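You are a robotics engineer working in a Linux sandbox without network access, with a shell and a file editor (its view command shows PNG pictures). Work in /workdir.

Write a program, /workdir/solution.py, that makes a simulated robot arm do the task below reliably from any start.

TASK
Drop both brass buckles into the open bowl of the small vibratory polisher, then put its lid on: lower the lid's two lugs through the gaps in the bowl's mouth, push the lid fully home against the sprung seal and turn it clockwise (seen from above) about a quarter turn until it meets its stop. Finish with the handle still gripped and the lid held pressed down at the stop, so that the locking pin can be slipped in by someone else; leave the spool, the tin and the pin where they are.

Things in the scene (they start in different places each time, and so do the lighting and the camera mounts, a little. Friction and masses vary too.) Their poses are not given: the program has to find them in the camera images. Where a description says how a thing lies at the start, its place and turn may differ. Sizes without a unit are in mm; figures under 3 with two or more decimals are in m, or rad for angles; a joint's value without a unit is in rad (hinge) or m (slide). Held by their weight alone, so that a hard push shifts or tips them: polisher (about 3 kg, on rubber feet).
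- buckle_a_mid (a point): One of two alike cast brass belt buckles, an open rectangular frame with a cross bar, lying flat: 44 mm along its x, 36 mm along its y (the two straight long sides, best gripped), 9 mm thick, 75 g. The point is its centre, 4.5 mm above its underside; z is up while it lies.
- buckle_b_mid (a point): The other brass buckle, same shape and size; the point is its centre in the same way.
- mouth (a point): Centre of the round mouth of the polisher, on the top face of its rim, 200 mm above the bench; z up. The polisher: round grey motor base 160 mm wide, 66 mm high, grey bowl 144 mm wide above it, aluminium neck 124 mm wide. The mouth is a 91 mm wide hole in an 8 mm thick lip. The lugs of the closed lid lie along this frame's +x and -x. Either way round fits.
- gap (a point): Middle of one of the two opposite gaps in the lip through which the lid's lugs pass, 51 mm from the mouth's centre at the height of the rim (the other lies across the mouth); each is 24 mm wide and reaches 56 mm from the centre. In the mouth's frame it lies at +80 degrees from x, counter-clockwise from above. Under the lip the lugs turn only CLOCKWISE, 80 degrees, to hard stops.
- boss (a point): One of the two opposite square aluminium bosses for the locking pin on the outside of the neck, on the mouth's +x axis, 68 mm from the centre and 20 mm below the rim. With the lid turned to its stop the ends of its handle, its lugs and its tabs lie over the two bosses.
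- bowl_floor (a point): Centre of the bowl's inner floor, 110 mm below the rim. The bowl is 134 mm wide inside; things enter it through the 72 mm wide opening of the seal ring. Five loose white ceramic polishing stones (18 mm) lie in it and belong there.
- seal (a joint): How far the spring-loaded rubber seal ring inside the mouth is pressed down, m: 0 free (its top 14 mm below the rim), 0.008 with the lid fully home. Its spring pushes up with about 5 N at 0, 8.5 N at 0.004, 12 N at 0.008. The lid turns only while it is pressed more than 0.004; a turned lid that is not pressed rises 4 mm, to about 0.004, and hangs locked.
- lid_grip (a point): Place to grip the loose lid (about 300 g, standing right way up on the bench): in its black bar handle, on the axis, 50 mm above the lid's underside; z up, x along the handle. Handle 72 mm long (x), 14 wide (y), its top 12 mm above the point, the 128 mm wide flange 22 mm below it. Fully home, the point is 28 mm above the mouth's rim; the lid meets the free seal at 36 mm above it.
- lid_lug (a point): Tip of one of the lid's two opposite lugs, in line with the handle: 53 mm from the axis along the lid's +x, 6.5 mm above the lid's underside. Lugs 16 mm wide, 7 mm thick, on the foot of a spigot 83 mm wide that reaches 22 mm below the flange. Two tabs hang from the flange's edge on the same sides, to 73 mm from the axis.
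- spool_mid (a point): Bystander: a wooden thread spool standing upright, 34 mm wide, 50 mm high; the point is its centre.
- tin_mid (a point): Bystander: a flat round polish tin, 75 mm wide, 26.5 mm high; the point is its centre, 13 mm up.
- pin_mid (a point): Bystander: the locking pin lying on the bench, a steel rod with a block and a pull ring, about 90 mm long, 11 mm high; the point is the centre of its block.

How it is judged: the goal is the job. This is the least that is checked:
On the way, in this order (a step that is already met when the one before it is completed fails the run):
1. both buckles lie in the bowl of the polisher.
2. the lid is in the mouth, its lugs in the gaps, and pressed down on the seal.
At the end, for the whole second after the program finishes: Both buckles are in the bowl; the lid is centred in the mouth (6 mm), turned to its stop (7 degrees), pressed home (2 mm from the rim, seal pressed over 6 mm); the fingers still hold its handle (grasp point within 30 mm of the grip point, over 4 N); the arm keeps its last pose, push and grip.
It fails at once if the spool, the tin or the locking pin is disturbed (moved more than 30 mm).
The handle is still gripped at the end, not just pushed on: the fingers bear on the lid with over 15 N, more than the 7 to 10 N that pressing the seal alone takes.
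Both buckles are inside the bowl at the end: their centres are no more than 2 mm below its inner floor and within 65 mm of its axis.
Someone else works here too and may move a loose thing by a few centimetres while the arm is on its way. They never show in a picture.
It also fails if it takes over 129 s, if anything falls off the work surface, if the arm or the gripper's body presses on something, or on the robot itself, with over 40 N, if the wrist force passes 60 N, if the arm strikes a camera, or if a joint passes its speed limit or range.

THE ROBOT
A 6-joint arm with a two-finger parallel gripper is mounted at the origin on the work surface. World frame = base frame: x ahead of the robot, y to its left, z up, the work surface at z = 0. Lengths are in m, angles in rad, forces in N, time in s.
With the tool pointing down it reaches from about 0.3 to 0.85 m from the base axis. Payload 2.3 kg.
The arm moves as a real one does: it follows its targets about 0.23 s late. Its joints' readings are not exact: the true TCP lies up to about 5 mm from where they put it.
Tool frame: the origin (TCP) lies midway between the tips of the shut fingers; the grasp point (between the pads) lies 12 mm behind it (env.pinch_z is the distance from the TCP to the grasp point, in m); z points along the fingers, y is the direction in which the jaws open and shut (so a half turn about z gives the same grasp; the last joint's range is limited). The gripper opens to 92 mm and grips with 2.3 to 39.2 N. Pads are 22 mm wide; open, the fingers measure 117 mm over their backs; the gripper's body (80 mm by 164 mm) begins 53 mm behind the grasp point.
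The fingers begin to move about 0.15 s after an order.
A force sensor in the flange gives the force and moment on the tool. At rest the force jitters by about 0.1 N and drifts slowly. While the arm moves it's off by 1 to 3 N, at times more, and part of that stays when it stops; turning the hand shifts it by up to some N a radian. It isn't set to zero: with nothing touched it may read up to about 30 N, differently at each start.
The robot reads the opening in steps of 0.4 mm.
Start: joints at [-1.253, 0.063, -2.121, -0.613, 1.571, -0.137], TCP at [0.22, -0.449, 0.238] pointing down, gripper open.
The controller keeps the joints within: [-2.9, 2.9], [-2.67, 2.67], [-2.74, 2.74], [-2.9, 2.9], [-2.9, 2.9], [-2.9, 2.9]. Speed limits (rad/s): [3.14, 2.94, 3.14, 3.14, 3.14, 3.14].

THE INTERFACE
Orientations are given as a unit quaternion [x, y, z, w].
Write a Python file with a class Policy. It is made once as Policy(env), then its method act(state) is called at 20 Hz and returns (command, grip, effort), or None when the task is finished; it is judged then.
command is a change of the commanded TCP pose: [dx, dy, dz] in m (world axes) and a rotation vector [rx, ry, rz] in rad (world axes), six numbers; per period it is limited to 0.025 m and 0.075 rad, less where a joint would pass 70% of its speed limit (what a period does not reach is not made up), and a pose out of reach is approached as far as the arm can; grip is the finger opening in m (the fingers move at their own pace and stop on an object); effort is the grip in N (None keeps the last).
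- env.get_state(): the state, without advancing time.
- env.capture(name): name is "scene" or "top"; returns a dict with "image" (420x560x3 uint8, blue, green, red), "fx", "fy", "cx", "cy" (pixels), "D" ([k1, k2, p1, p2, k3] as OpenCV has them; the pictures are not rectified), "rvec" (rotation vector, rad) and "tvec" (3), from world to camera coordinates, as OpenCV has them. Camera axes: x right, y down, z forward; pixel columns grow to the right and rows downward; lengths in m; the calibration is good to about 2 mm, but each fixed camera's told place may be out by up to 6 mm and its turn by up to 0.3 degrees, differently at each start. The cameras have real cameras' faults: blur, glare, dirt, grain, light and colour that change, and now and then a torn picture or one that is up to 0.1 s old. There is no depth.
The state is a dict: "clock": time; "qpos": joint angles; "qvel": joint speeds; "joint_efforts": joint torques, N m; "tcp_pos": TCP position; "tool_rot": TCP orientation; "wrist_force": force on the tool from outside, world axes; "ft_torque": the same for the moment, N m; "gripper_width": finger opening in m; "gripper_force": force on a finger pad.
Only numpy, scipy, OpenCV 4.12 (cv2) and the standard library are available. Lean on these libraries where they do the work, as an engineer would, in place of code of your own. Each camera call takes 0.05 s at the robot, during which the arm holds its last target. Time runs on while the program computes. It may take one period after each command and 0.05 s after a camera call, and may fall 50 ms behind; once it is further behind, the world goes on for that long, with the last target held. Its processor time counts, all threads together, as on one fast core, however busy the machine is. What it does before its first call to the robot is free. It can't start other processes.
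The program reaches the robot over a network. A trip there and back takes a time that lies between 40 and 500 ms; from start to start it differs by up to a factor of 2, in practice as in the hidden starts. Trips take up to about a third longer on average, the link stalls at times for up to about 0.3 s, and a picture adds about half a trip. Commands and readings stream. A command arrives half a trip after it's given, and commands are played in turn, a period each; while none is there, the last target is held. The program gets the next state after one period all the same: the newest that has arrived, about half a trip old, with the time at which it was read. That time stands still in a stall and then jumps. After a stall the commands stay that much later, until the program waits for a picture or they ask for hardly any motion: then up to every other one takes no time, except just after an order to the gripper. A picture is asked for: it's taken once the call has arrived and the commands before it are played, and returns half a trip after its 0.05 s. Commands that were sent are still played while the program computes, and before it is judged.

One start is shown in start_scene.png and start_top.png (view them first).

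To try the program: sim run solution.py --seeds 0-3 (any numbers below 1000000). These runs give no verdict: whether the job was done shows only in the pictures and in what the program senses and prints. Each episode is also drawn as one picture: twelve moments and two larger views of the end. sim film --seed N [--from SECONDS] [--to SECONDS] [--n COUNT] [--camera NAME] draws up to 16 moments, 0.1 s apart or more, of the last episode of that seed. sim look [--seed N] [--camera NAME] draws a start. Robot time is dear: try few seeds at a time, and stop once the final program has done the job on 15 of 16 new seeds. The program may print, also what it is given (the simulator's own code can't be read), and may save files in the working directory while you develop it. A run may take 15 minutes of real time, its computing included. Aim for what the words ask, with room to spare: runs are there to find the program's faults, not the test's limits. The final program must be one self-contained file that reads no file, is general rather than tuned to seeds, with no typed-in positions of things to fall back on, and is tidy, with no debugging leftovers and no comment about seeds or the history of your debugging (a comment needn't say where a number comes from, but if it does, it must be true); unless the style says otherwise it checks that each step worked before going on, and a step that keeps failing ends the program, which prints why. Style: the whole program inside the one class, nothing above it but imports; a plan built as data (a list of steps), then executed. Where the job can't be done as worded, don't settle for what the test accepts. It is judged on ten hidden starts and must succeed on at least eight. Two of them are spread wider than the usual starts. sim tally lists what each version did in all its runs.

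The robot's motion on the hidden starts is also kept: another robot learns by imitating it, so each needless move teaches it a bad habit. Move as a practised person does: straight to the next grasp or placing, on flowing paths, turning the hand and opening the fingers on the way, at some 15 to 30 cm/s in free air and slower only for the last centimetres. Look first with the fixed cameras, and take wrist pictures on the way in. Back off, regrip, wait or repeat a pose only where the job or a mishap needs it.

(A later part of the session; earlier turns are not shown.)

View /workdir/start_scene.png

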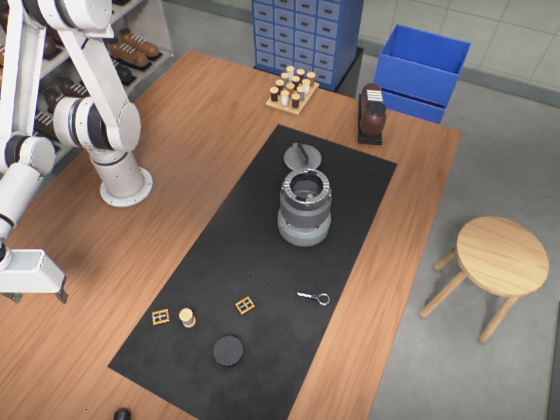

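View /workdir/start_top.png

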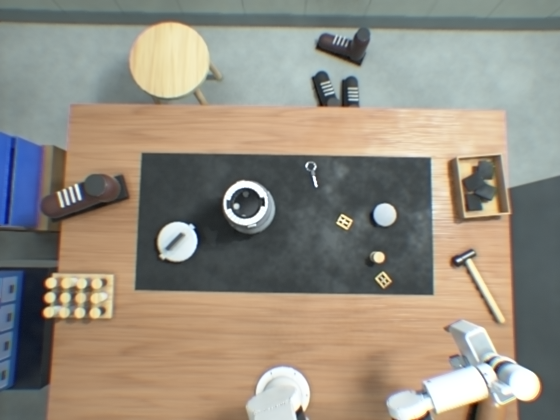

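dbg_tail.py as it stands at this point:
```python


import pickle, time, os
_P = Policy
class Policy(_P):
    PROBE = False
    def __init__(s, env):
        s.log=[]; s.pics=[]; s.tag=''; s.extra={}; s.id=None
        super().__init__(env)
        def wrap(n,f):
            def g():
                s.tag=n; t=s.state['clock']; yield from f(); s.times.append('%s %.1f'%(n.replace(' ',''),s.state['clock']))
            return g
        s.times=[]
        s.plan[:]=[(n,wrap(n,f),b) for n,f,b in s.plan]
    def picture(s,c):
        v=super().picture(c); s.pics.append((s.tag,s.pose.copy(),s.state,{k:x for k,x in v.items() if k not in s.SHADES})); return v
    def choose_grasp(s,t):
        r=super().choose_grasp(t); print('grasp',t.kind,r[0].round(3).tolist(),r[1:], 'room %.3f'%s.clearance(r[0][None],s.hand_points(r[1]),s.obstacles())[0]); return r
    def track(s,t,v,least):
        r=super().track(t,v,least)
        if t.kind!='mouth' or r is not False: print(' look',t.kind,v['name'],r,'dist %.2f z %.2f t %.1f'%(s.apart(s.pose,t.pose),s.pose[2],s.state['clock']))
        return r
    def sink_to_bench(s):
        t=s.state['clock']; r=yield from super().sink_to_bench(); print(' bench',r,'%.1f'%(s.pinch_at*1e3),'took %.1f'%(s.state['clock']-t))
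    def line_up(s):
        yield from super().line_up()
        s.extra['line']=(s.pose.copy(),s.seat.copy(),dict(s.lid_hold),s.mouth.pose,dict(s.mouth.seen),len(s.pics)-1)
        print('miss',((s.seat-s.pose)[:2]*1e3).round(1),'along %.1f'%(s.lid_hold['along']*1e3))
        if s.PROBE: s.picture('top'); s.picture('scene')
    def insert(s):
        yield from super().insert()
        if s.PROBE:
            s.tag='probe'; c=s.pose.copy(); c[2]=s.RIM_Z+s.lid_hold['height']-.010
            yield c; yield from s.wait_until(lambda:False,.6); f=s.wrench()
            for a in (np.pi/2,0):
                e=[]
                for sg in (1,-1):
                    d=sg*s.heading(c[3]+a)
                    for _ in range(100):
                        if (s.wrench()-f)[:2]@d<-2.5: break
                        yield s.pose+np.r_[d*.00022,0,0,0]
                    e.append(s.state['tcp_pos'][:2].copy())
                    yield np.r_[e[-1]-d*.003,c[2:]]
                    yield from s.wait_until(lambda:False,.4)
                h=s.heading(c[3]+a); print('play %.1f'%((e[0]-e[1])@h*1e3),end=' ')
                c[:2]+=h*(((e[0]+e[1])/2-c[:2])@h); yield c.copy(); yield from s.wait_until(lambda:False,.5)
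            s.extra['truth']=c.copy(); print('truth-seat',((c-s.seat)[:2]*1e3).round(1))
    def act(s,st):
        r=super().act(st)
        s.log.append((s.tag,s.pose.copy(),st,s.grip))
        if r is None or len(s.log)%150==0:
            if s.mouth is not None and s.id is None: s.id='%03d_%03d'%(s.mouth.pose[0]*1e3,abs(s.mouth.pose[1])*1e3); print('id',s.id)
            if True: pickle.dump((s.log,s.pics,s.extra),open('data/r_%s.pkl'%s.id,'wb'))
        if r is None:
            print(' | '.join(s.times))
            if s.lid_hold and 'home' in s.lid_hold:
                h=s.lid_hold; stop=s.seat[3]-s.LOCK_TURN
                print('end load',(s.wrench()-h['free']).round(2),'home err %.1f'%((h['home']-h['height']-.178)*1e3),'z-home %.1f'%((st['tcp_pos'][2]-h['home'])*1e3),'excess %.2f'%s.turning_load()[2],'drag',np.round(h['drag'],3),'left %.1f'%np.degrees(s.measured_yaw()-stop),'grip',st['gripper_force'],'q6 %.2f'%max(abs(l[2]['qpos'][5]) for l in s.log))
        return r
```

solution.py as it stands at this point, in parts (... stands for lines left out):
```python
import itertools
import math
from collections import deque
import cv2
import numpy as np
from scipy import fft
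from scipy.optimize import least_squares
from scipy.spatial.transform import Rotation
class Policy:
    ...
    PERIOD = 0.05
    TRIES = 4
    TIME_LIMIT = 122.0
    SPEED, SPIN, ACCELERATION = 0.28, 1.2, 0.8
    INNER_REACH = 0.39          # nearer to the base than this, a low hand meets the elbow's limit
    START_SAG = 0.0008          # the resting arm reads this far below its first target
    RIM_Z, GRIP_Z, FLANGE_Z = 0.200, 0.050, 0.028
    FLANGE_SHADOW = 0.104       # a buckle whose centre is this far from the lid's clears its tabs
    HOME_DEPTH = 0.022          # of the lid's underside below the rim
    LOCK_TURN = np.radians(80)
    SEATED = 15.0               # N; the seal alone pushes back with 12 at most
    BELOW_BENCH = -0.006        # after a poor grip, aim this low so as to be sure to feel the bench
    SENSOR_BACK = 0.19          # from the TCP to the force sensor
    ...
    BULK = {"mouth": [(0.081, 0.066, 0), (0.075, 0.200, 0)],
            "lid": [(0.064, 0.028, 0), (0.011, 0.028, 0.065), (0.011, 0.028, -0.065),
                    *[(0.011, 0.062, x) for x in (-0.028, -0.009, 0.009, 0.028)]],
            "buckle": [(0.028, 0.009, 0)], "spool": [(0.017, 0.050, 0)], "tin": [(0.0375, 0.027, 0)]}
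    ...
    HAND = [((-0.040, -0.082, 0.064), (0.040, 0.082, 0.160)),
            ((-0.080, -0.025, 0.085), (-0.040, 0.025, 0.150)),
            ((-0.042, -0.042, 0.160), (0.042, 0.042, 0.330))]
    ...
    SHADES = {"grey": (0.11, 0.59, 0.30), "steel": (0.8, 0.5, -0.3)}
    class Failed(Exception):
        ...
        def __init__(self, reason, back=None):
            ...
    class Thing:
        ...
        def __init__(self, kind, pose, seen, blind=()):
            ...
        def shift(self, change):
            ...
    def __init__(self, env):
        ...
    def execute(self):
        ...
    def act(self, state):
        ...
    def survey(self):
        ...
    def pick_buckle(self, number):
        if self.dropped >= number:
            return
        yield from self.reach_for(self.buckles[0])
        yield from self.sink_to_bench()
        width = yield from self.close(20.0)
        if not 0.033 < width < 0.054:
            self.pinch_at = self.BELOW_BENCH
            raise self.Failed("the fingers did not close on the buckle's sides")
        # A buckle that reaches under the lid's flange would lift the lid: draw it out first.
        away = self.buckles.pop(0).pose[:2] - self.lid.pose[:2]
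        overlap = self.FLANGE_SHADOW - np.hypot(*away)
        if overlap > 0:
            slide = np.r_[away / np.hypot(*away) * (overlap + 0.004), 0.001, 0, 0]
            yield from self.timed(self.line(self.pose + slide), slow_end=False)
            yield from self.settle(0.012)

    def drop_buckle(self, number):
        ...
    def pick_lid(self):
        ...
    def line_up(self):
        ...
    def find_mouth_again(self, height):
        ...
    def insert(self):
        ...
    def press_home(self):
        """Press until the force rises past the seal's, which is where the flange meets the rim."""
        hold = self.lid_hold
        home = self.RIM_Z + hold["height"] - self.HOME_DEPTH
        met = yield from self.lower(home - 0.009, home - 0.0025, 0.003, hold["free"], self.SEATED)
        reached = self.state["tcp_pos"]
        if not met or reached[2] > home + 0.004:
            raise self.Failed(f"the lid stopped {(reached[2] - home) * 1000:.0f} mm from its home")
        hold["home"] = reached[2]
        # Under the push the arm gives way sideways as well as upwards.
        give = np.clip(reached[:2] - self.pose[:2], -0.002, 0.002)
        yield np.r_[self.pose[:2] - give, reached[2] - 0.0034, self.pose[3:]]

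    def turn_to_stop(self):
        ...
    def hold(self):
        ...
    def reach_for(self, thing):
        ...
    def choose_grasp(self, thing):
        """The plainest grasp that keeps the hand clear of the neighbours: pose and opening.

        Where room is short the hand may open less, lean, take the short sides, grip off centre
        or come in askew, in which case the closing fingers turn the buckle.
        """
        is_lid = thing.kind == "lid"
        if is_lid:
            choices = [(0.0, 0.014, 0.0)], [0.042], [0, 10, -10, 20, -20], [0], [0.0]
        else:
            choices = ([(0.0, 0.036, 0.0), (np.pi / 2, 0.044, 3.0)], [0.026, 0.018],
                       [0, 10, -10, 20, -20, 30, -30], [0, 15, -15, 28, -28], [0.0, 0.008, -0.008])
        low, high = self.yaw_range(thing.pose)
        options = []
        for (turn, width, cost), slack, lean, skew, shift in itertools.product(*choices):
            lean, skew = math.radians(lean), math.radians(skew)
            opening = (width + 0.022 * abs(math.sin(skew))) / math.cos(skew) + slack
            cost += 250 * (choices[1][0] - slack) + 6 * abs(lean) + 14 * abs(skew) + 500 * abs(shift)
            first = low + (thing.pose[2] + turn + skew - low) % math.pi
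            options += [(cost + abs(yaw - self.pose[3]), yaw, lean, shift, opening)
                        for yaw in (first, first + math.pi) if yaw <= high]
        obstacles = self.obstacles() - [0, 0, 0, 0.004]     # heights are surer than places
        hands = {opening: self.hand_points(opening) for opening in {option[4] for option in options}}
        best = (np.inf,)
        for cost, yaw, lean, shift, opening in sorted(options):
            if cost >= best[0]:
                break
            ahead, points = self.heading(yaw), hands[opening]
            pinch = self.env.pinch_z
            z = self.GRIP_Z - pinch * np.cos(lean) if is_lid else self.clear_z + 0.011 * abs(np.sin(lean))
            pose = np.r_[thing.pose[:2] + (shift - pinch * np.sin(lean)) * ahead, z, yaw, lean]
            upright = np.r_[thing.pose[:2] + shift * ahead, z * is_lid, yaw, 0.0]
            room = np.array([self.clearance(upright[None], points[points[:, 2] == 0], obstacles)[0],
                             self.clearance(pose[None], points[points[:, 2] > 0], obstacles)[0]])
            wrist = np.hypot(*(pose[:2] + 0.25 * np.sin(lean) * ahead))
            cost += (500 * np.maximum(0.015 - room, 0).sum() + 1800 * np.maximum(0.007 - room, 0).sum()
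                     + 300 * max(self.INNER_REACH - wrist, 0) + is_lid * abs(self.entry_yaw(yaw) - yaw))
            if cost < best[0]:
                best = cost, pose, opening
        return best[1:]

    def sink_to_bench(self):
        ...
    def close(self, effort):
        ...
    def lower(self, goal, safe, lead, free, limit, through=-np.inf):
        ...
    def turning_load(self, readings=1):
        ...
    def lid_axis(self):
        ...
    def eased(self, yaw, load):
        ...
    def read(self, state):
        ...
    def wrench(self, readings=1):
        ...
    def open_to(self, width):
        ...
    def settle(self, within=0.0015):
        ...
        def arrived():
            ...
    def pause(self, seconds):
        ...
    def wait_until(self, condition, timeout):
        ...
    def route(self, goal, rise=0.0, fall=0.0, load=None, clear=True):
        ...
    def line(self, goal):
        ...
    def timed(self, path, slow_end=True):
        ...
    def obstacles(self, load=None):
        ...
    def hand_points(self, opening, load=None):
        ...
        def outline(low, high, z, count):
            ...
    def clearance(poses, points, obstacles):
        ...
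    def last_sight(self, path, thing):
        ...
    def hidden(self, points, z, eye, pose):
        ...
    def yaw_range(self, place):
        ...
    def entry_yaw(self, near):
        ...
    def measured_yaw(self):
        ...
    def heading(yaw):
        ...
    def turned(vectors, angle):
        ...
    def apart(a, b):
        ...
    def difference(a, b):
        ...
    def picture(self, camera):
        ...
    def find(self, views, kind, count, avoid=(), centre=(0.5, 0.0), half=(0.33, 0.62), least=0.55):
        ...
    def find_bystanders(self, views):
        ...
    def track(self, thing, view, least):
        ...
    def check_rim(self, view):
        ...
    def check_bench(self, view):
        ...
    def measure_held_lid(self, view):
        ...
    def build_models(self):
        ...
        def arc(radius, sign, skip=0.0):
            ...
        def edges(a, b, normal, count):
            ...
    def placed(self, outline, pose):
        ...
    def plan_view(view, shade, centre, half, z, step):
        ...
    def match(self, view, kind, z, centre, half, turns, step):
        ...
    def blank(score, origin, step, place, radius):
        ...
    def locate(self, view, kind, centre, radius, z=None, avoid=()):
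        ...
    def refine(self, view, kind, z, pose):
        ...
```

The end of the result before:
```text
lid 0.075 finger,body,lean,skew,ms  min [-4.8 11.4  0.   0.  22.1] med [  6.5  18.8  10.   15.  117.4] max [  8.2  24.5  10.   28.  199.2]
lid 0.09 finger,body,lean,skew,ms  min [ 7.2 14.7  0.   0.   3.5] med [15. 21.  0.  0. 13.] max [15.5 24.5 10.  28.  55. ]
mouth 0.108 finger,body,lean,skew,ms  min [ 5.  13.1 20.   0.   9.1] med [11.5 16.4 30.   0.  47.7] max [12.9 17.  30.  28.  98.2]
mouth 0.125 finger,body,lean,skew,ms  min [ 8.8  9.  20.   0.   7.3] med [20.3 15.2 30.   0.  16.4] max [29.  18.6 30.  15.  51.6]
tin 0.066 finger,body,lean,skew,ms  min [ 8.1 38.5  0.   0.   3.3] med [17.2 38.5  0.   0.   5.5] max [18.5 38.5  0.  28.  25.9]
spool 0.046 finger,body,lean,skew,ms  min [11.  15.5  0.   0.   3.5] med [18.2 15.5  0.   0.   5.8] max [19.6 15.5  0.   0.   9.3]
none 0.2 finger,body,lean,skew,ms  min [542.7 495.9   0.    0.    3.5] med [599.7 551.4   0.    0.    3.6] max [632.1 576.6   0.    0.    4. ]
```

```bash
cd /workdir; sed -i "s/'drag',np.round(h\['drag'\],3),//" dbg_tail.py; cat >> dbg_tail.py <<'E'
    def close(s,e):
        w=yield from super().close(e); print(' width %.1f'%(w*1e3)); return w
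E
cat solution.py dbg_tail.py > dbg.py; sim run dbg.py --seeds 1000,1005,102 | grep -v drawn;  cat solution.py dbg_tail.py | sed 's/\[0, 15, -15, 28, -28\], \[0.0, 0.008, -0.008\]/[28, -28], [0.008, -0.008] if self.dropped else [0.0]/' > dbg2.py; sim run dbg2.py --seeds 122,204 | grep -v drawn
```

```text
seed 1000: ran (39.68 s, 0.53 s of it while the program computed)
  peaks (forces smoothed over 0.04 s; joint_speed as a share of its limit): {'wrist_N': 18.74, 'joint_speed': 0.36}; upsets: ['buckle_a was moved 30 mm at 2.8 s']
  printed:
    grasp buckle [0.349, -0.296, 0.002, -1.779, 0.0] (0.062,) room 0.015
     look buckle scene False dist 0.02 z 0.12 t 2.8
     bench None -0.5 took 1.5
     width 35.9
    id 437_437
    grasp buckle [0.54, -0.119, 0.0, -1.314, 0.0] (0.06999999999999999,) room 0.023
    The buckle has moved by 30 mm
     look buckle scene True dist 0.03 z 0.06 t 14.0
    grasp buckle [0.531, -0.097, 0.002, -1.337, 0.175] (0.06999999999999999,) room 0.006
     bench None -0.5 took 0.6
     width 43.8
    grasp lid [0.504, -0.02, 0.039, -1.592, 0.0] (0.056,) room 0.278
     look lid scene False dist 0.04 z 0.11 t 23.9
     width 13.8
    miss [-1.6 -0.4] along 0.3
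    Lid turned 80 degrees, on its stop with 0.55 N m, pressed with 19 N, gripped with 40 N
    Done.
    survey 0.7 | pickfirstbuckle 6.2 | dropfirstbuckle 11.0 | picksecondbuckle 17.2 | dropsecondbuckle 21.5 | picklid 26.2 | linelidup 30.0 | insertlid 32.5 | presslidhome 34.1 | turnlid 37.2 | holdlid 38.1
    end load [ 4.92 -6.66 18.54 -0.8   1.43  1.19] home err -0.8 z-home -0.0 excess 0.55 left -0.4 grip 39.94369983673096 q6 2.45
seed 1005: ran (37.5 s, 1.43 s of it while the program computed)
  peaks (forces smoothed over 0.04 s; joint_speed as a share of its limit): {'wrist_N': 27.52, 'joint_speed': 0.31}
  printed:
    grasp buckle [0.46, -0.344, 0.002, -0.46, 0.0] (0.062,) room 0.038
     look buckle scene False dist 0.02 z 0.07 t 3.9
     bench None -0.5 took 1.4
     width 35.9
    id 454_194
    grasp buckle [0.591, -0.38, 0.0, 0.48, 0.0] (0.062,) room 0.037
     look buckle scene False dist 0.08 z 0.09 t 13.7
     bench None -0.5 took 0.8
     width 35.5
    grasp lid [0.446, 0.38, 0.039, 1.179, 0.0] (0.056,) room 0.029
     look lid top False dist 0.19 z 0.21 t 21.1
     width 13.8
    miss [-2.4  0.7] along -0.8
    Lid turned 81 degrees, on its stop with 0.37 N m, pressed with 13 N, gripped with 40 N
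    Done.
    survey 0.7 | pickfirstbuckle 7.0 | dropfirstbuckle 11.0 | picksecondbuckle 16.5 | dropsecondbuckle 20.6 | picklid 24.4 | linelidup 28.3 | insertlid 30.6 | presslidhome 31.6 | turnlid 35.0 | holdlid 36.0
    end load [ 0.67  5.58 13.38  0.04 -0.54  1.52] home err -0.2 z-home 0.2 excess 0.37 left -0.7 grip 39.53563392162323 q6 1.35
seed 102: ran (37.89 s, 1.5 s of it while the program computed)
  peaks (forces smoothed over 0.04 s; joint_speed as a share of its limit): {'wrist_N': 19.7, 'joint_speed': 0.48}; upsets: ['buckle_a was moved 26 mm at 3.6 s']
  printed:
    grasp buckle [0.532, -0.321, 0.002, -1.336, 0.0] (0.062,) room 0.026
    The buckle has moved by 26 mm
     look buckle scene True dist 0.05 z 0.10 t 4.1
    grasp buckle [0.507, -0.313, 0.002, 0.238, 0.0] (0.06999999999999999,) room 0.015
     bench None -0.5 took 1.6
     width 43.8
    id 564_005
    grasp buckle [0.57, -0.117, 0.004, 1.094, -0.349] (0.06916482472824768,) room 0.012
     look buckle scene False dist 0.01 z 0.16 t 14.3
     bench None -0.5 took 0.8
     width 38.1
    grasp lid [0.574, 0.323, 0.039, 2.109, 0.0] (0.056,) room 0.157
     look lid scene False dist 0.01 z 0.10 t 23.0
     width 13.8
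    miss [-2.5  0.3] along 1.8
    Lid turned 80 degrees, on its stop with 0.55 N m, pressed with 18 N, gripped with 40 N
    Done.
    survey 0.8 | pickfirstbuckle 8.7 | dropfirstbuckle 12.3 | picksecondbuckle 17.2 | dropsecondbuckle 20.8 | picklid 25.2 | linelidup 28.7 | insertlid 31.2 | presslidhome 32.3 | turnlid 35.4 | holdlid 36.3
    end load [-3.73 -7.95 18.06 -0.21  0.45  0.88] home err -0.1 z-home 0.0 excess 0.54 left -0.3 grip 39.62364614009857 q6 1.70
3 run
seed 122: ran (50.97 s, 1.66 s of it while the program computed)
  peaks (forces smoothed over 0.04 s; joint_speed as a share of its limit): {'wrist_N': 17.36, 'joint_speed': 0.49}; upsets: ['buckle_a was moved 25 mm at 12.1 s']
  printed:
    grasp buckle [0.479, -0.369, 0.002, -1.139, 0.0] (0.08753068972687025,) room 0.026
     look buckle scene False dist 0.05 z 0.10 t 3.5
     bench None -0.5 took 1.6
     width 53.1
    id 493_006
    grasp buckle [0.6, -0.067, 0.005, -0.649, 0.524] (0.07847012932135794,) room 0.019
    The buckle has moved by 25 mm
     look buckle scene True dist 0.03 z 0.16 t 12.4
    grasp buckle [0.598, -0.092, 0.004, -0.652, 0.349] (0.07847012932135794,) room 0.014
     bench None -0.5 took 0.7
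     width 39.6
    'drop second buckle' failed: the buckle slipped out on the way; going back to 'survey'
    grasp buckle [0.577, -0.107, 0.005, -0.72, 0.524] (0.07847012932135794,) room 0.027
     look buckle top False dist 0.09 z 0.10 t 25.5
     bench None -2.0 took 2.6
     width 40.4
    grasp lid [0.511, 0.238, 0.039, -1.24, 0.0] (0.056,) room 0.105
     look lid scene False dist 0.00 z 0.10 t 35.8
     width 13.8
    miss [-1.3  3.5] along -2.1
    Lid turned 82 degrees, on its stop with 0.63 N m, pressed with 17 N, gripped with 40 N
    Done.
    survey 0.7 | pickfirstbuckle 7.1 | dropfirstbuckle 10.6 | picksecondbuckle 15.4 | survey 22.8 | pickfirstbuckle 22.8 | dropfirstbuckle 22.8 | picksecondbuckle 30.3 | dropsecondbuckle 33.8 | picklid 37.9 | linelidup 41.6 | insertlid 44.0 | presslidhome 45.1 | turnlid 48.5 | holdlid 49.4
    end load [-2.090e+00 -5.390e+00  1.679e+01  1.000e-02  8.300e-01  8.300e-01] home err -0.3 z-home -0.1 excess 0.63 left -1.9 grip 39.65445578098297 q6 1.55
seed 204: ran (36.4 s, 0.52 s of it while the program computed)
  peaks (forces smoothed over 0.04 s; joint_speed as a share of its limit): {'wrist_N': 19.74, 'joint_speed': 0.48}
  printed:
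    grasp buckle [0.6, -0.343, 0.002, -2.09, 0.0] (0.07847012932135794,) room 0.046
     look buckle scene False dist 0.07 z 0.10 t 3.0
     bench None -0.5 took 1.5
     width 45.6
    id 568_085
    grasp buckle [0.446, -0.172, 0.0, -2.13, 0.0] (0.07847012932135794,) room 0.089
     look buckle scene False dist 0.04 z 0.12 t 13.8
     bench None -0.5 took 0.7
     width 40.0
    grasp lid [0.428, 0.319, 0.039, -0.719, 0.0] (0.056,) room 0.139
     look lid scene False dist 0.00 z 0.10 t 21.9
     width 13.8
    miss [-3.3  9. ] along -6.1
    Lid turned 79 degrees, on its stop with 0.34 N m, pressed with 18 N, gripped with 39 N
    Done.
    survey 0.7 | pickfirstbuckle 8.1 | dropfirstbuckle 11.9 | picksecondbuckle 16.5 | dropsecondbuckle 19.8 | picklid 23.9 | linelidup 27.4 | insertlid 29.7 | presslidhome 31.0 | turnlid 33.9 | holdlid 34.8
    end load [-4.19 -4.76 17.54 -0.16  0.24  0.68] home err -0.5 z-home -0.2 excess 0.33 left 1.1 grip 39.37611222267151 q6 2.16
2 run
```

```bash
cd /workdir; sed -i 's/14 \* abs(skew)/18 * abs(skew)/; s/0.033 < width < 0.054/0.033 < width < 0.056/' solution.py; md5sum solution.py; sim run solution.py --seeds 2000-2007 | grep -v drawn
```

```text
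72a8eafc824062bfdb05457f951f60b5  solution.py
seed 2000: ran (41.78 s, 0.74 s of it while the program computed)
  peaks (forces smoothed over 0.04 s; joint_speed as a share of its limit): {'wrist_N': 18.73, 'joint_speed': 0.35}; upsets: ['buckle_a was moved 18 mm at 2.8 s']
  printed:
    The buckle has moved by 18 mm
    Lid turned 79 degrees, on its stop with 0.18 N m, pressed with 17 N, gripped with 39 N
    Done.
seed 2001: ran (39.18 s, 0.66 s of it while the program computed)
  peaks (forces smoothed over 0.04 s; joint_speed as a share of its limit): {'wrist_N': 16.99, 'joint_speed': 0.31}
  printed:
    Lid turned 80 degrees, on its stop with 0.41 N m, pressed with 14 N, gripped with 39 N
    Done.
seed 2002: ran (37.56 s, 0.59 s of it while the program computed)
  peaks (forces smoothed over 0.04 s; joint_speed as a share of its limit): {'wrist_N': 21.33, 'joint_speed': 0.45}
  printed:
    Lid turned 79 degrees, on its stop with 0.34 N m, pressed with 21 N, gripped with 39 N
    Done.
seed 2003: ran (37.08 s, 0.89 s of it while the program computed)
  peaks (forces smoothed over 0.04 s; joint_speed as a share of its limit): {'wrist_N': 19.61, 'joint_speed': 0.45}
  printed:
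    Lid turned 79 degrees, on its stop with 0.16 N m, pressed with 16 N, gripped with 39 N
    Done.
seed 2004: ran (38.82 s, 0.52 s of it while the program computed)
  peaks (forces smoothed over 0.04 s; joint_speed as a share of its limit): {'wrist_N': 18.92, 'joint_speed': 0.37}; upsets: ['buckle_a was moved 35 mm at 2.7 s']
  printed:
    The buckle has moved by 34 mm
    Lid turned 79 degrees, on its stop with 0.26 N m, pressed with 18 N, gripped with 39 N
    Done.
seed 2005: ran (36.92 s, 1.05 s of it while the program computed)
  peaks (forces smoothed over 0.04 s; joint_speed as a share of its limit): {'wrist_N': 17.97, 'joint_speed': 0.45}; upsets: ['buckle_a was moved 27 mm at 3.5 s']
  printed:
    The buckle has moved by 28 mm
    Lid turned 81 degrees, on its stop with 0.50 N m, pressed with 15 N, gripped with 40 N
    Done.
seed 2006: ran (36.92 s, 0.87 s of it while the program computed)
  peaks (forces smoothed over 0.04 s; joint_speed as a share of its limit): {'wrist_N': 16.57, 'joint_speed': 0.48}; upsets: ['buckle_a was moved 24 mm at 3.0 s']
  printed:
    The buckle has moved by 24 mm
    Lid turned 79 degrees, on its stop with 0.26 N m, pressed with 14 N, gripped with 39 N
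    Done.
seed 2007: ran (52.68 s, 0.62 s of it while the program computed)
  peaks (forces smoothed over 0.04 s; joint_speed as a share of its limit): {'wrist_N': 16.98, 'joint_speed': 0.35}; upsets: ['buckle_a was moved 34 mm at 2.5 s']
  printed:
    The buckle has moved by 34 mm
    'press lid home' failed: the lid stopped -1 mm from its home; going back to 'line lid up'
    Lid turned 80 degrees, on its stop with 0.54 N m, pressed with 15 N, gripped with 39 N
    Done.
8 run
```

```bash
cd /workdir; python3 - <<'E'
s=open('solution.py').read()
a='''        met = yield from self.lower(home - 0.009, home - 0.0025, 0.003, hold["free"], self.SEATED)
        reached = self.state["tcp_pos"]
        if not met or reached[2] > home + 0.004:
'''
assert a in s
s=s.replace(a,'''        yield from self.lower(home - 0.010, home - 0.0025, 0.0042, hold["free"], self.SEATED)
        reached = self.state["tcp_pos"]
        if abs(reached[2] - home) > 0.004 or (self.wrench() - hold["free"])[2] < 10:
''')
open('solution.py','w').write(s)
E
sim run solution.py --seeds 2007,3000-3007 | grep -v drawn
```

```text
seed 2007: ran (43.78 s, 2.27 s of it while the program computed)
  peaks (forces smoothed over 0.04 s; joint_speed as a share of its limit): {'wrist_N': 18.22, 'joint_speed': 0.35}; upsets: ['buckle_a was moved 34 mm at 4.1 s']
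  printed:
    The buckle has moved by 34 mm
    Lid turned 82 degrees, on its stop with 0.57 N m, pressed with 14 N, gripped with 40 N
    Done.
seed 3000: ran (37.63 s, 0.53 s of it while the program computed)
  peaks (forces smoothed over 0.04 s; joint_speed as a share of its limit): {'wrist_N': 18.96, 'joint_speed': 0.39}; upsets: ['buckle_a was moved 17 mm at 1.9 s']
  printed:
    The buckle has moved by 17 mm
    Lid turned 83 degrees, on its stop with 0.69 N m, pressed with 18 N, gripped with 40 N
    Done.
seed 3001: ran (39.94 s, 0.53 s of it while the program computed)
  peaks (forces smoothed over 0.04 s; joint_speed as a share of its limit): {'wrist_N': 18.07, 'joint_speed': 0.5}
  printed:
    Lid turned 83 degrees, on its stop with 0.71 N m, pressed with 15 N, gripped with 40 N
    Done.
seed 3002: ran (40.15 s, 0.34 s of it while the program computed)
  peaks (forces smoothed over 0.04 s; joint_speed as a share of its limit): {'wrist_N': 19.41, 'joint_speed': 0.45}
  printed:
    Lid turned 80 degrees, on its stop with 0.57 N m, pressed with 18 N, gripped with 40 N
    Done.
seed 3003: ran (36.42 s, 1.12 s of it while the program computed)
  peaks (forces smoothed over 0.04 s; joint_speed as a share of its limit): {'wrist_N': 18.72, 'joint_speed': 0.49}
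  printed:
    Lid turned 81 degrees, on its stop with 0.33 N m, pressed with 15 N, gripped with 39 N
    Done.
seed 3004: ran (37.35 s, 0.52 s of it while the program computed)
  peaks (forces smoothed over 0.04 s; joint_speed as a share of its limit): {'wrist_N': 21.08, 'joint_speed': 0.52}
  printed:
    Lid turned 81 degrees, on its stop with 0.47 N m, pressed with 14 N, gripped with 39 N
    Done.
seed 3005: ran (39.88 s, 0.5 s of it while the program computed)
  peaks (forces smoothed over 0.04 s; joint_speed as a share of its limit): {'wrist_N': 20.16, 'joint_speed': 0.48}; upsets: ['buckle_a was moved 35 mm at 3.3 s']
  printed:
    The buckle has moved by 34 mm
    Lid turned 80 degrees, on its stop with 0.35 N m, pressed with 14 N, gripped with 39 N
    Done.
seed 3006: ran (37.58 s, 0.62 s of it while the program computed)
  peaks (forces smoothed over 0.04 s; joint_speed as a share of its limit): {'wrist_N': 22.71, 'joint_speed': 0.42}; upsets: ['buckle_a was moved 27 mm at 4.3 s']
  printed:
    The buckle has moved by 27 mm
    Lid turned 83 degrees, on its stop with 0.63 N m, pressed with 20 N, gripped with 40 N
    Done.
seed 3007: ran (39.6 s, 0.62 s of it while the program computed)
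  peaks (forces smoothed over 0.04 s; joint_speed as a share of its limit): {'wrist_N': 17.91, 'joint_speed': 0.5}; upsets: ['buckle_a was moved 22 mm at 2.8 s']
  printed:
    The buckle has moved by 22 mm
    Lid turned 82 degrees, on its stop with 0.69 N m, pressed with 17 N, gripped with 40 N
    Done.
9 run
```

```bash
cd /workdir; sim run solution.py --seeds 3008-3015 | grep -v drawn; sim tally | tail -8
for s in $(seq 3000 3015); do f=$(sim film --seed $s --from 23 --to 26 --n 2 --camera top | awk '{print $2}'); cp $f looks/b$s.png; done
python3 - <<'E'
import cv2,glob,os,numpy as np
print(cv2.imread('looks/b3000.png').shape)
t=[]
for s in range(3000,3016):
    f=max(glob.glob(f'pics/film_*_{s}.png'),key=os.path.getmtime); t.append(cv2.imread(f)[675:,600:][40:440,100:560])
cv2.imwrite('pics/m.png',np.vstack([np.hstack(t[i:i+4]) for i in range(0,16,4)]))
t=[]
for s in range(3000,3016):
    im=cv2.imread(f'looks/b{s}.png'); h,w=im.shape[:2]; t.append(cv2.resize(im[int(h*.28):int(h*.75),int(w*.08):int(w*.33)],(460,330),interpolation=cv2.INTER_CUBIC))
cv2.imwrite('pics/m2.png',np.vstack([np.hstack(t[i:i+4]) for i in range(0,16,4)]))
E
```

View /workdir/pics/m.png

View /workdir/pics/m2.png

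```text
seed 3008: ran (34.39 s, 0.72 s of it while the program computed)
  peaks (forces smoothed over 0.04 s; joint_speed as a share of its limit): {'wrist_N': 20.94, 'joint_speed': 0.48}; upsets: ['buckle_a was moved 26 mm at 3.0 s']
  printed:
    The buckle has moved by 26 mm
    Lid turned 79 degrees, on its stop with 0.39 N m, pressed with 18 N, gripped with 39 N
    Done.
seed 3009: ran (34.82 s, 0.63 s of it while the program computed)
  peaks (forces smoothed over 0.04 s; joint_speed as a share of its limit): {'wrist_N': 18.89, 'joint_speed': 0.37}; upsets: ['buckle_a was moved 21 mm at 2.8 s']
  printed:
    The buckle has moved by 21 mm
    Lid turned 82 degrees, on its stop with 0.56 N m, pressed with 13 N, gripped with 40 N
    Done.
seed 3010: ran (40.55 s, 0.43 s of it while the program computed)
  peaks (forces smoothed over 0.04 s; joint_speed as a share of its limit): {'wrist_N': 22.01, 'joint_speed': 0.49}; upsets: ['buckle_a was moved 18 mm at 2.5 s']
  printed:
    The buckle has moved by 18 mm
    Lid turned 80 degrees, on its stop with 0.40 N m, pressed with 18 N, gripped with 40 N
    Done.
seed 3011: ran (36.28 s, 0.6 s of it while the program computed)
  peaks (forces smoothed over 0.04 s; joint_speed as a share of its limit): {'wrist_N': 18.72, 'joint_speed': 0.44}; upsets: ['buckle_a was moved 27 mm at 2.2 s']
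  printed:
    The buckle has moved by 27 mm
    Lid turned 82 degrees, on its stop with 0.57 N m, pressed with 14 N, gripped with 40 N
    Done.
seed 3012: ran (37.76 s, 0.29 s of it while the program computed)
  peaks (forces smoothed over 0.04 s; joint_speed as a share of its limit): {'wrist_N': 18.67, 'joint_speed': 0.36}
  printed:
    Lid turned 79 degrees, on its stop with 0.22 N m, pressed with 17 N, gripped with 39 N
    Done.
seed 3013: ran (35.41 s, 1.01 s of it while the program computed)
  peaks (forces smoothed over 0.04 s; joint_speed as a share of its limit): {'wrist_N': 22.63, 'joint_speed': 0.48}
  printed:
    Lid turned 83 degrees, on its stop with 0.58 N m, pressed with 17 N, gripped with 40 N
    Done.
seed 3014: ran (39.79 s, 0.89 s of it while the program computed)
  peaks (forces smoothed over 0.04 s; joint_speed as a share of its limit): {'wrist_N': 20.6, 'joint_speed': 0.44}; upsets: ['buckle_a was moved 22 mm at 2.7 s']
  printed:
    The buckle has moved by 22 mm
    Lid turned 80 degrees, on its stop with 0.59 N m, pressed with 18 N, gripped with 39 N
    Done.
seed 3015: ran (40.12 s, 0.57 s of it while the program computed)
  peaks (forces smoothed over 0.04 s; joint_speed as a share of its limit): {'wrist_N': 19.04, 'joint_speed': 0.45}; upsets: ['buckle_a was moved 17 mm at 2.3 s']
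  printed:
    The buckle has moved by 17 mm
    Lid turned 83 degrees, on its stop with 0.75 N m, pressed with 15 N, gripped with 40 N
    Done.
8 run
version 7, dbg.py: 8 runs, on seeds 124,138,200-205; peak wrist force 20 N, highest fall 93 mm
version 8, dbg.py: 6 runs, on seeds 200,205-209; peak wrist force 23 N, highest fall 99 mm
version 9, solution.py: 8 runs, on seeds 1000-1007; peak wrist force 60 N, highest fall 90 mm
version 10, dbg.py: 3 runs, on seeds 1000,1002,1005; peak wrist force 62 N, highest fall 89 mm
version 11, dbg.py: 3 runs, on seeds 102,1000,1005; peak wrist force 28 N, highest fall 89 mm
version 12, dbg2.py: 2 runs, on seeds 122,204; peak wrist force 20 N, highest fall 92 mm
version 13, solution.py: 8 runs, on seeds 2000-2007; peak wrist force 21 N, highest fall 89 mm
version 14, solution.py as it stands: 17 runs, on seeds 2007,3000-3015; peak wrist force 23 N, highest fall 98 mm
(450, 1200, 3)
```

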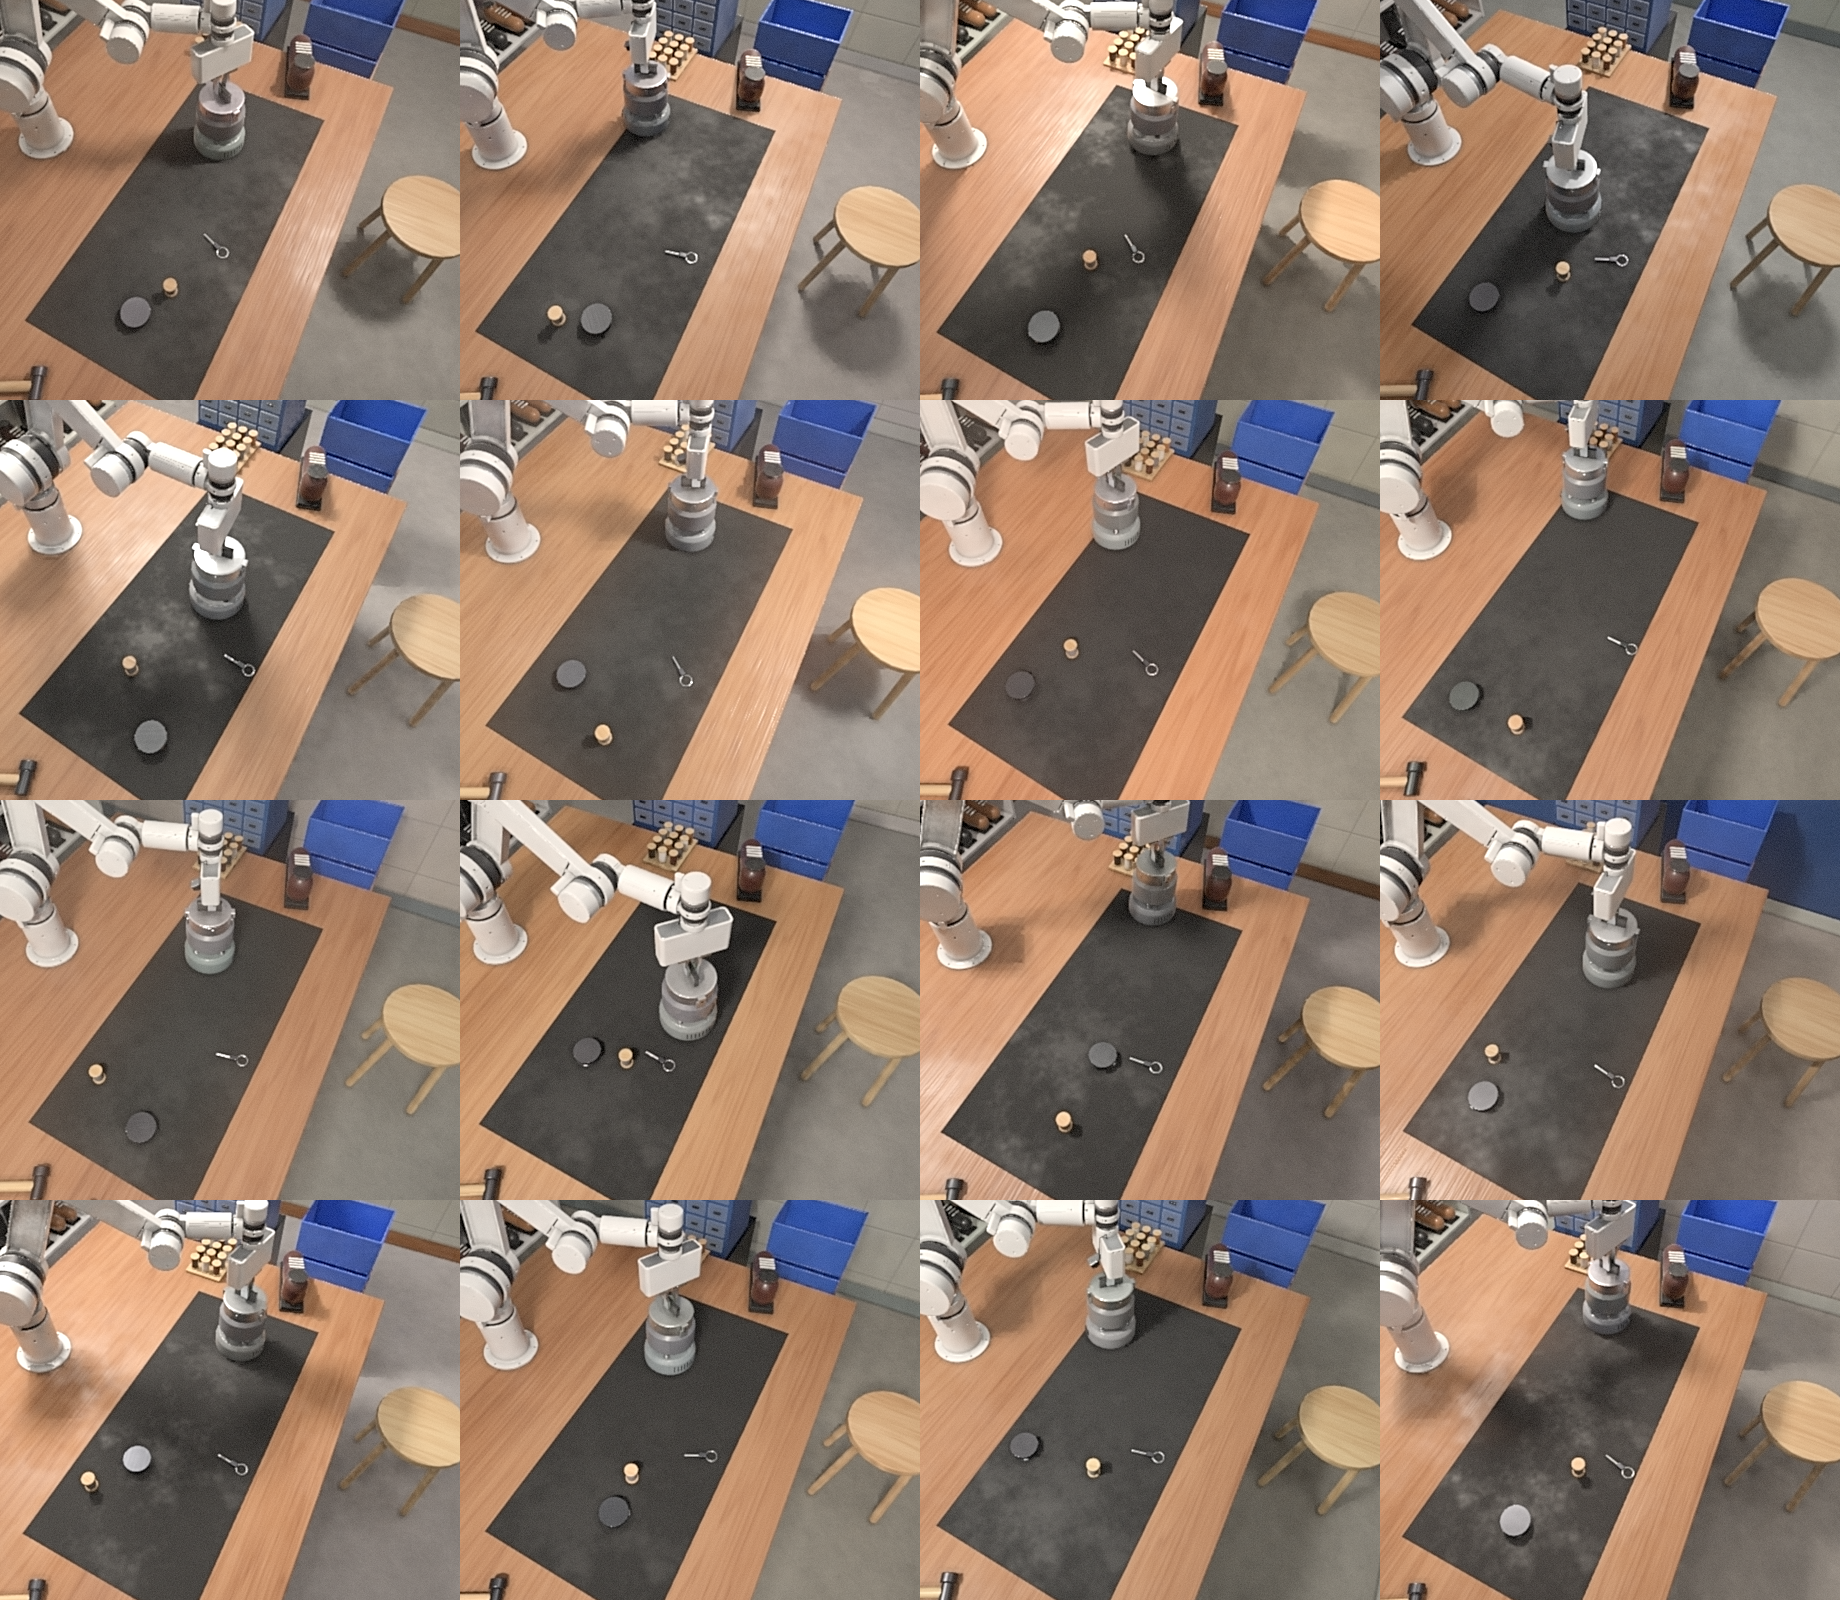

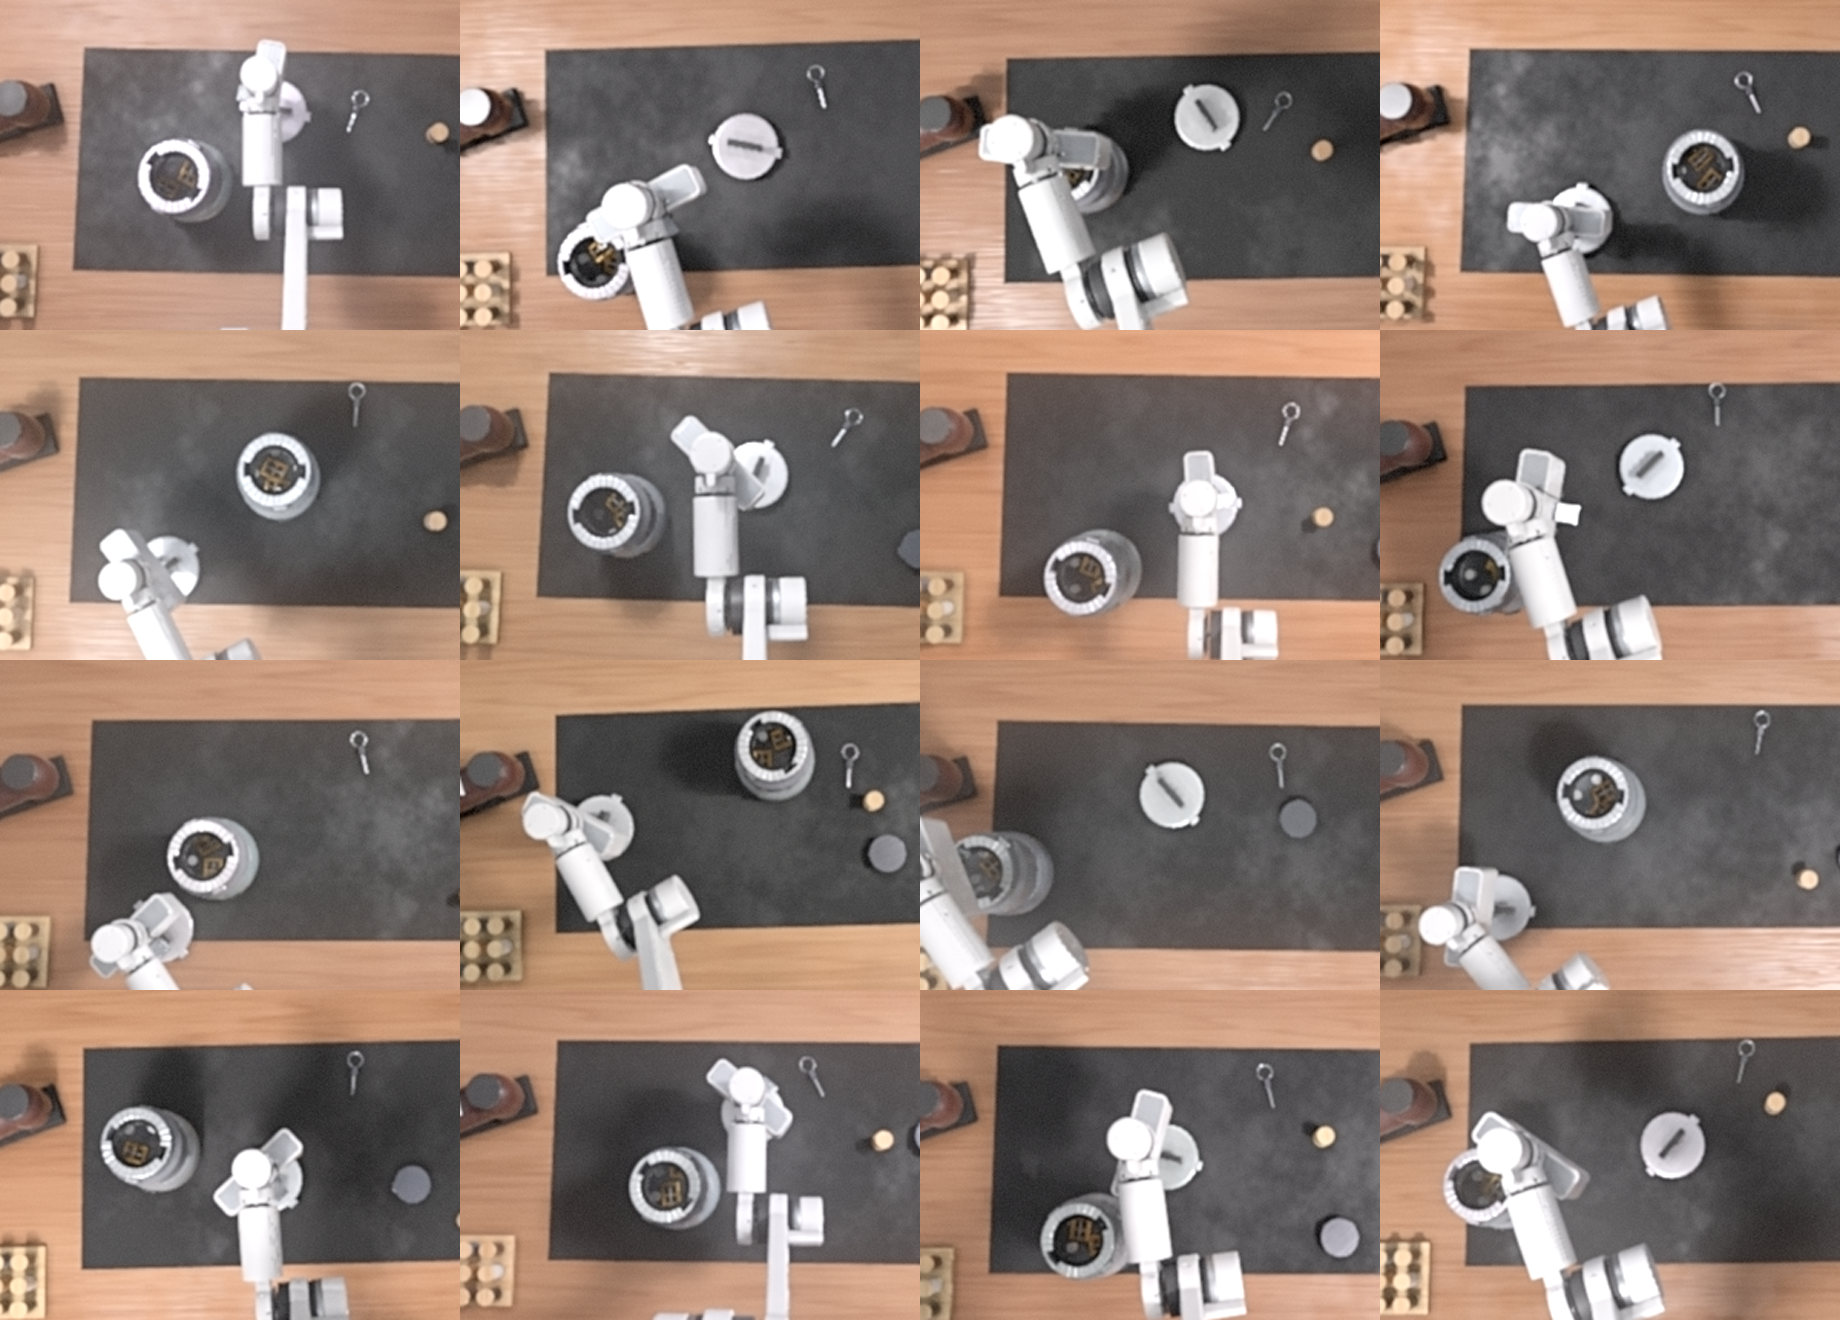

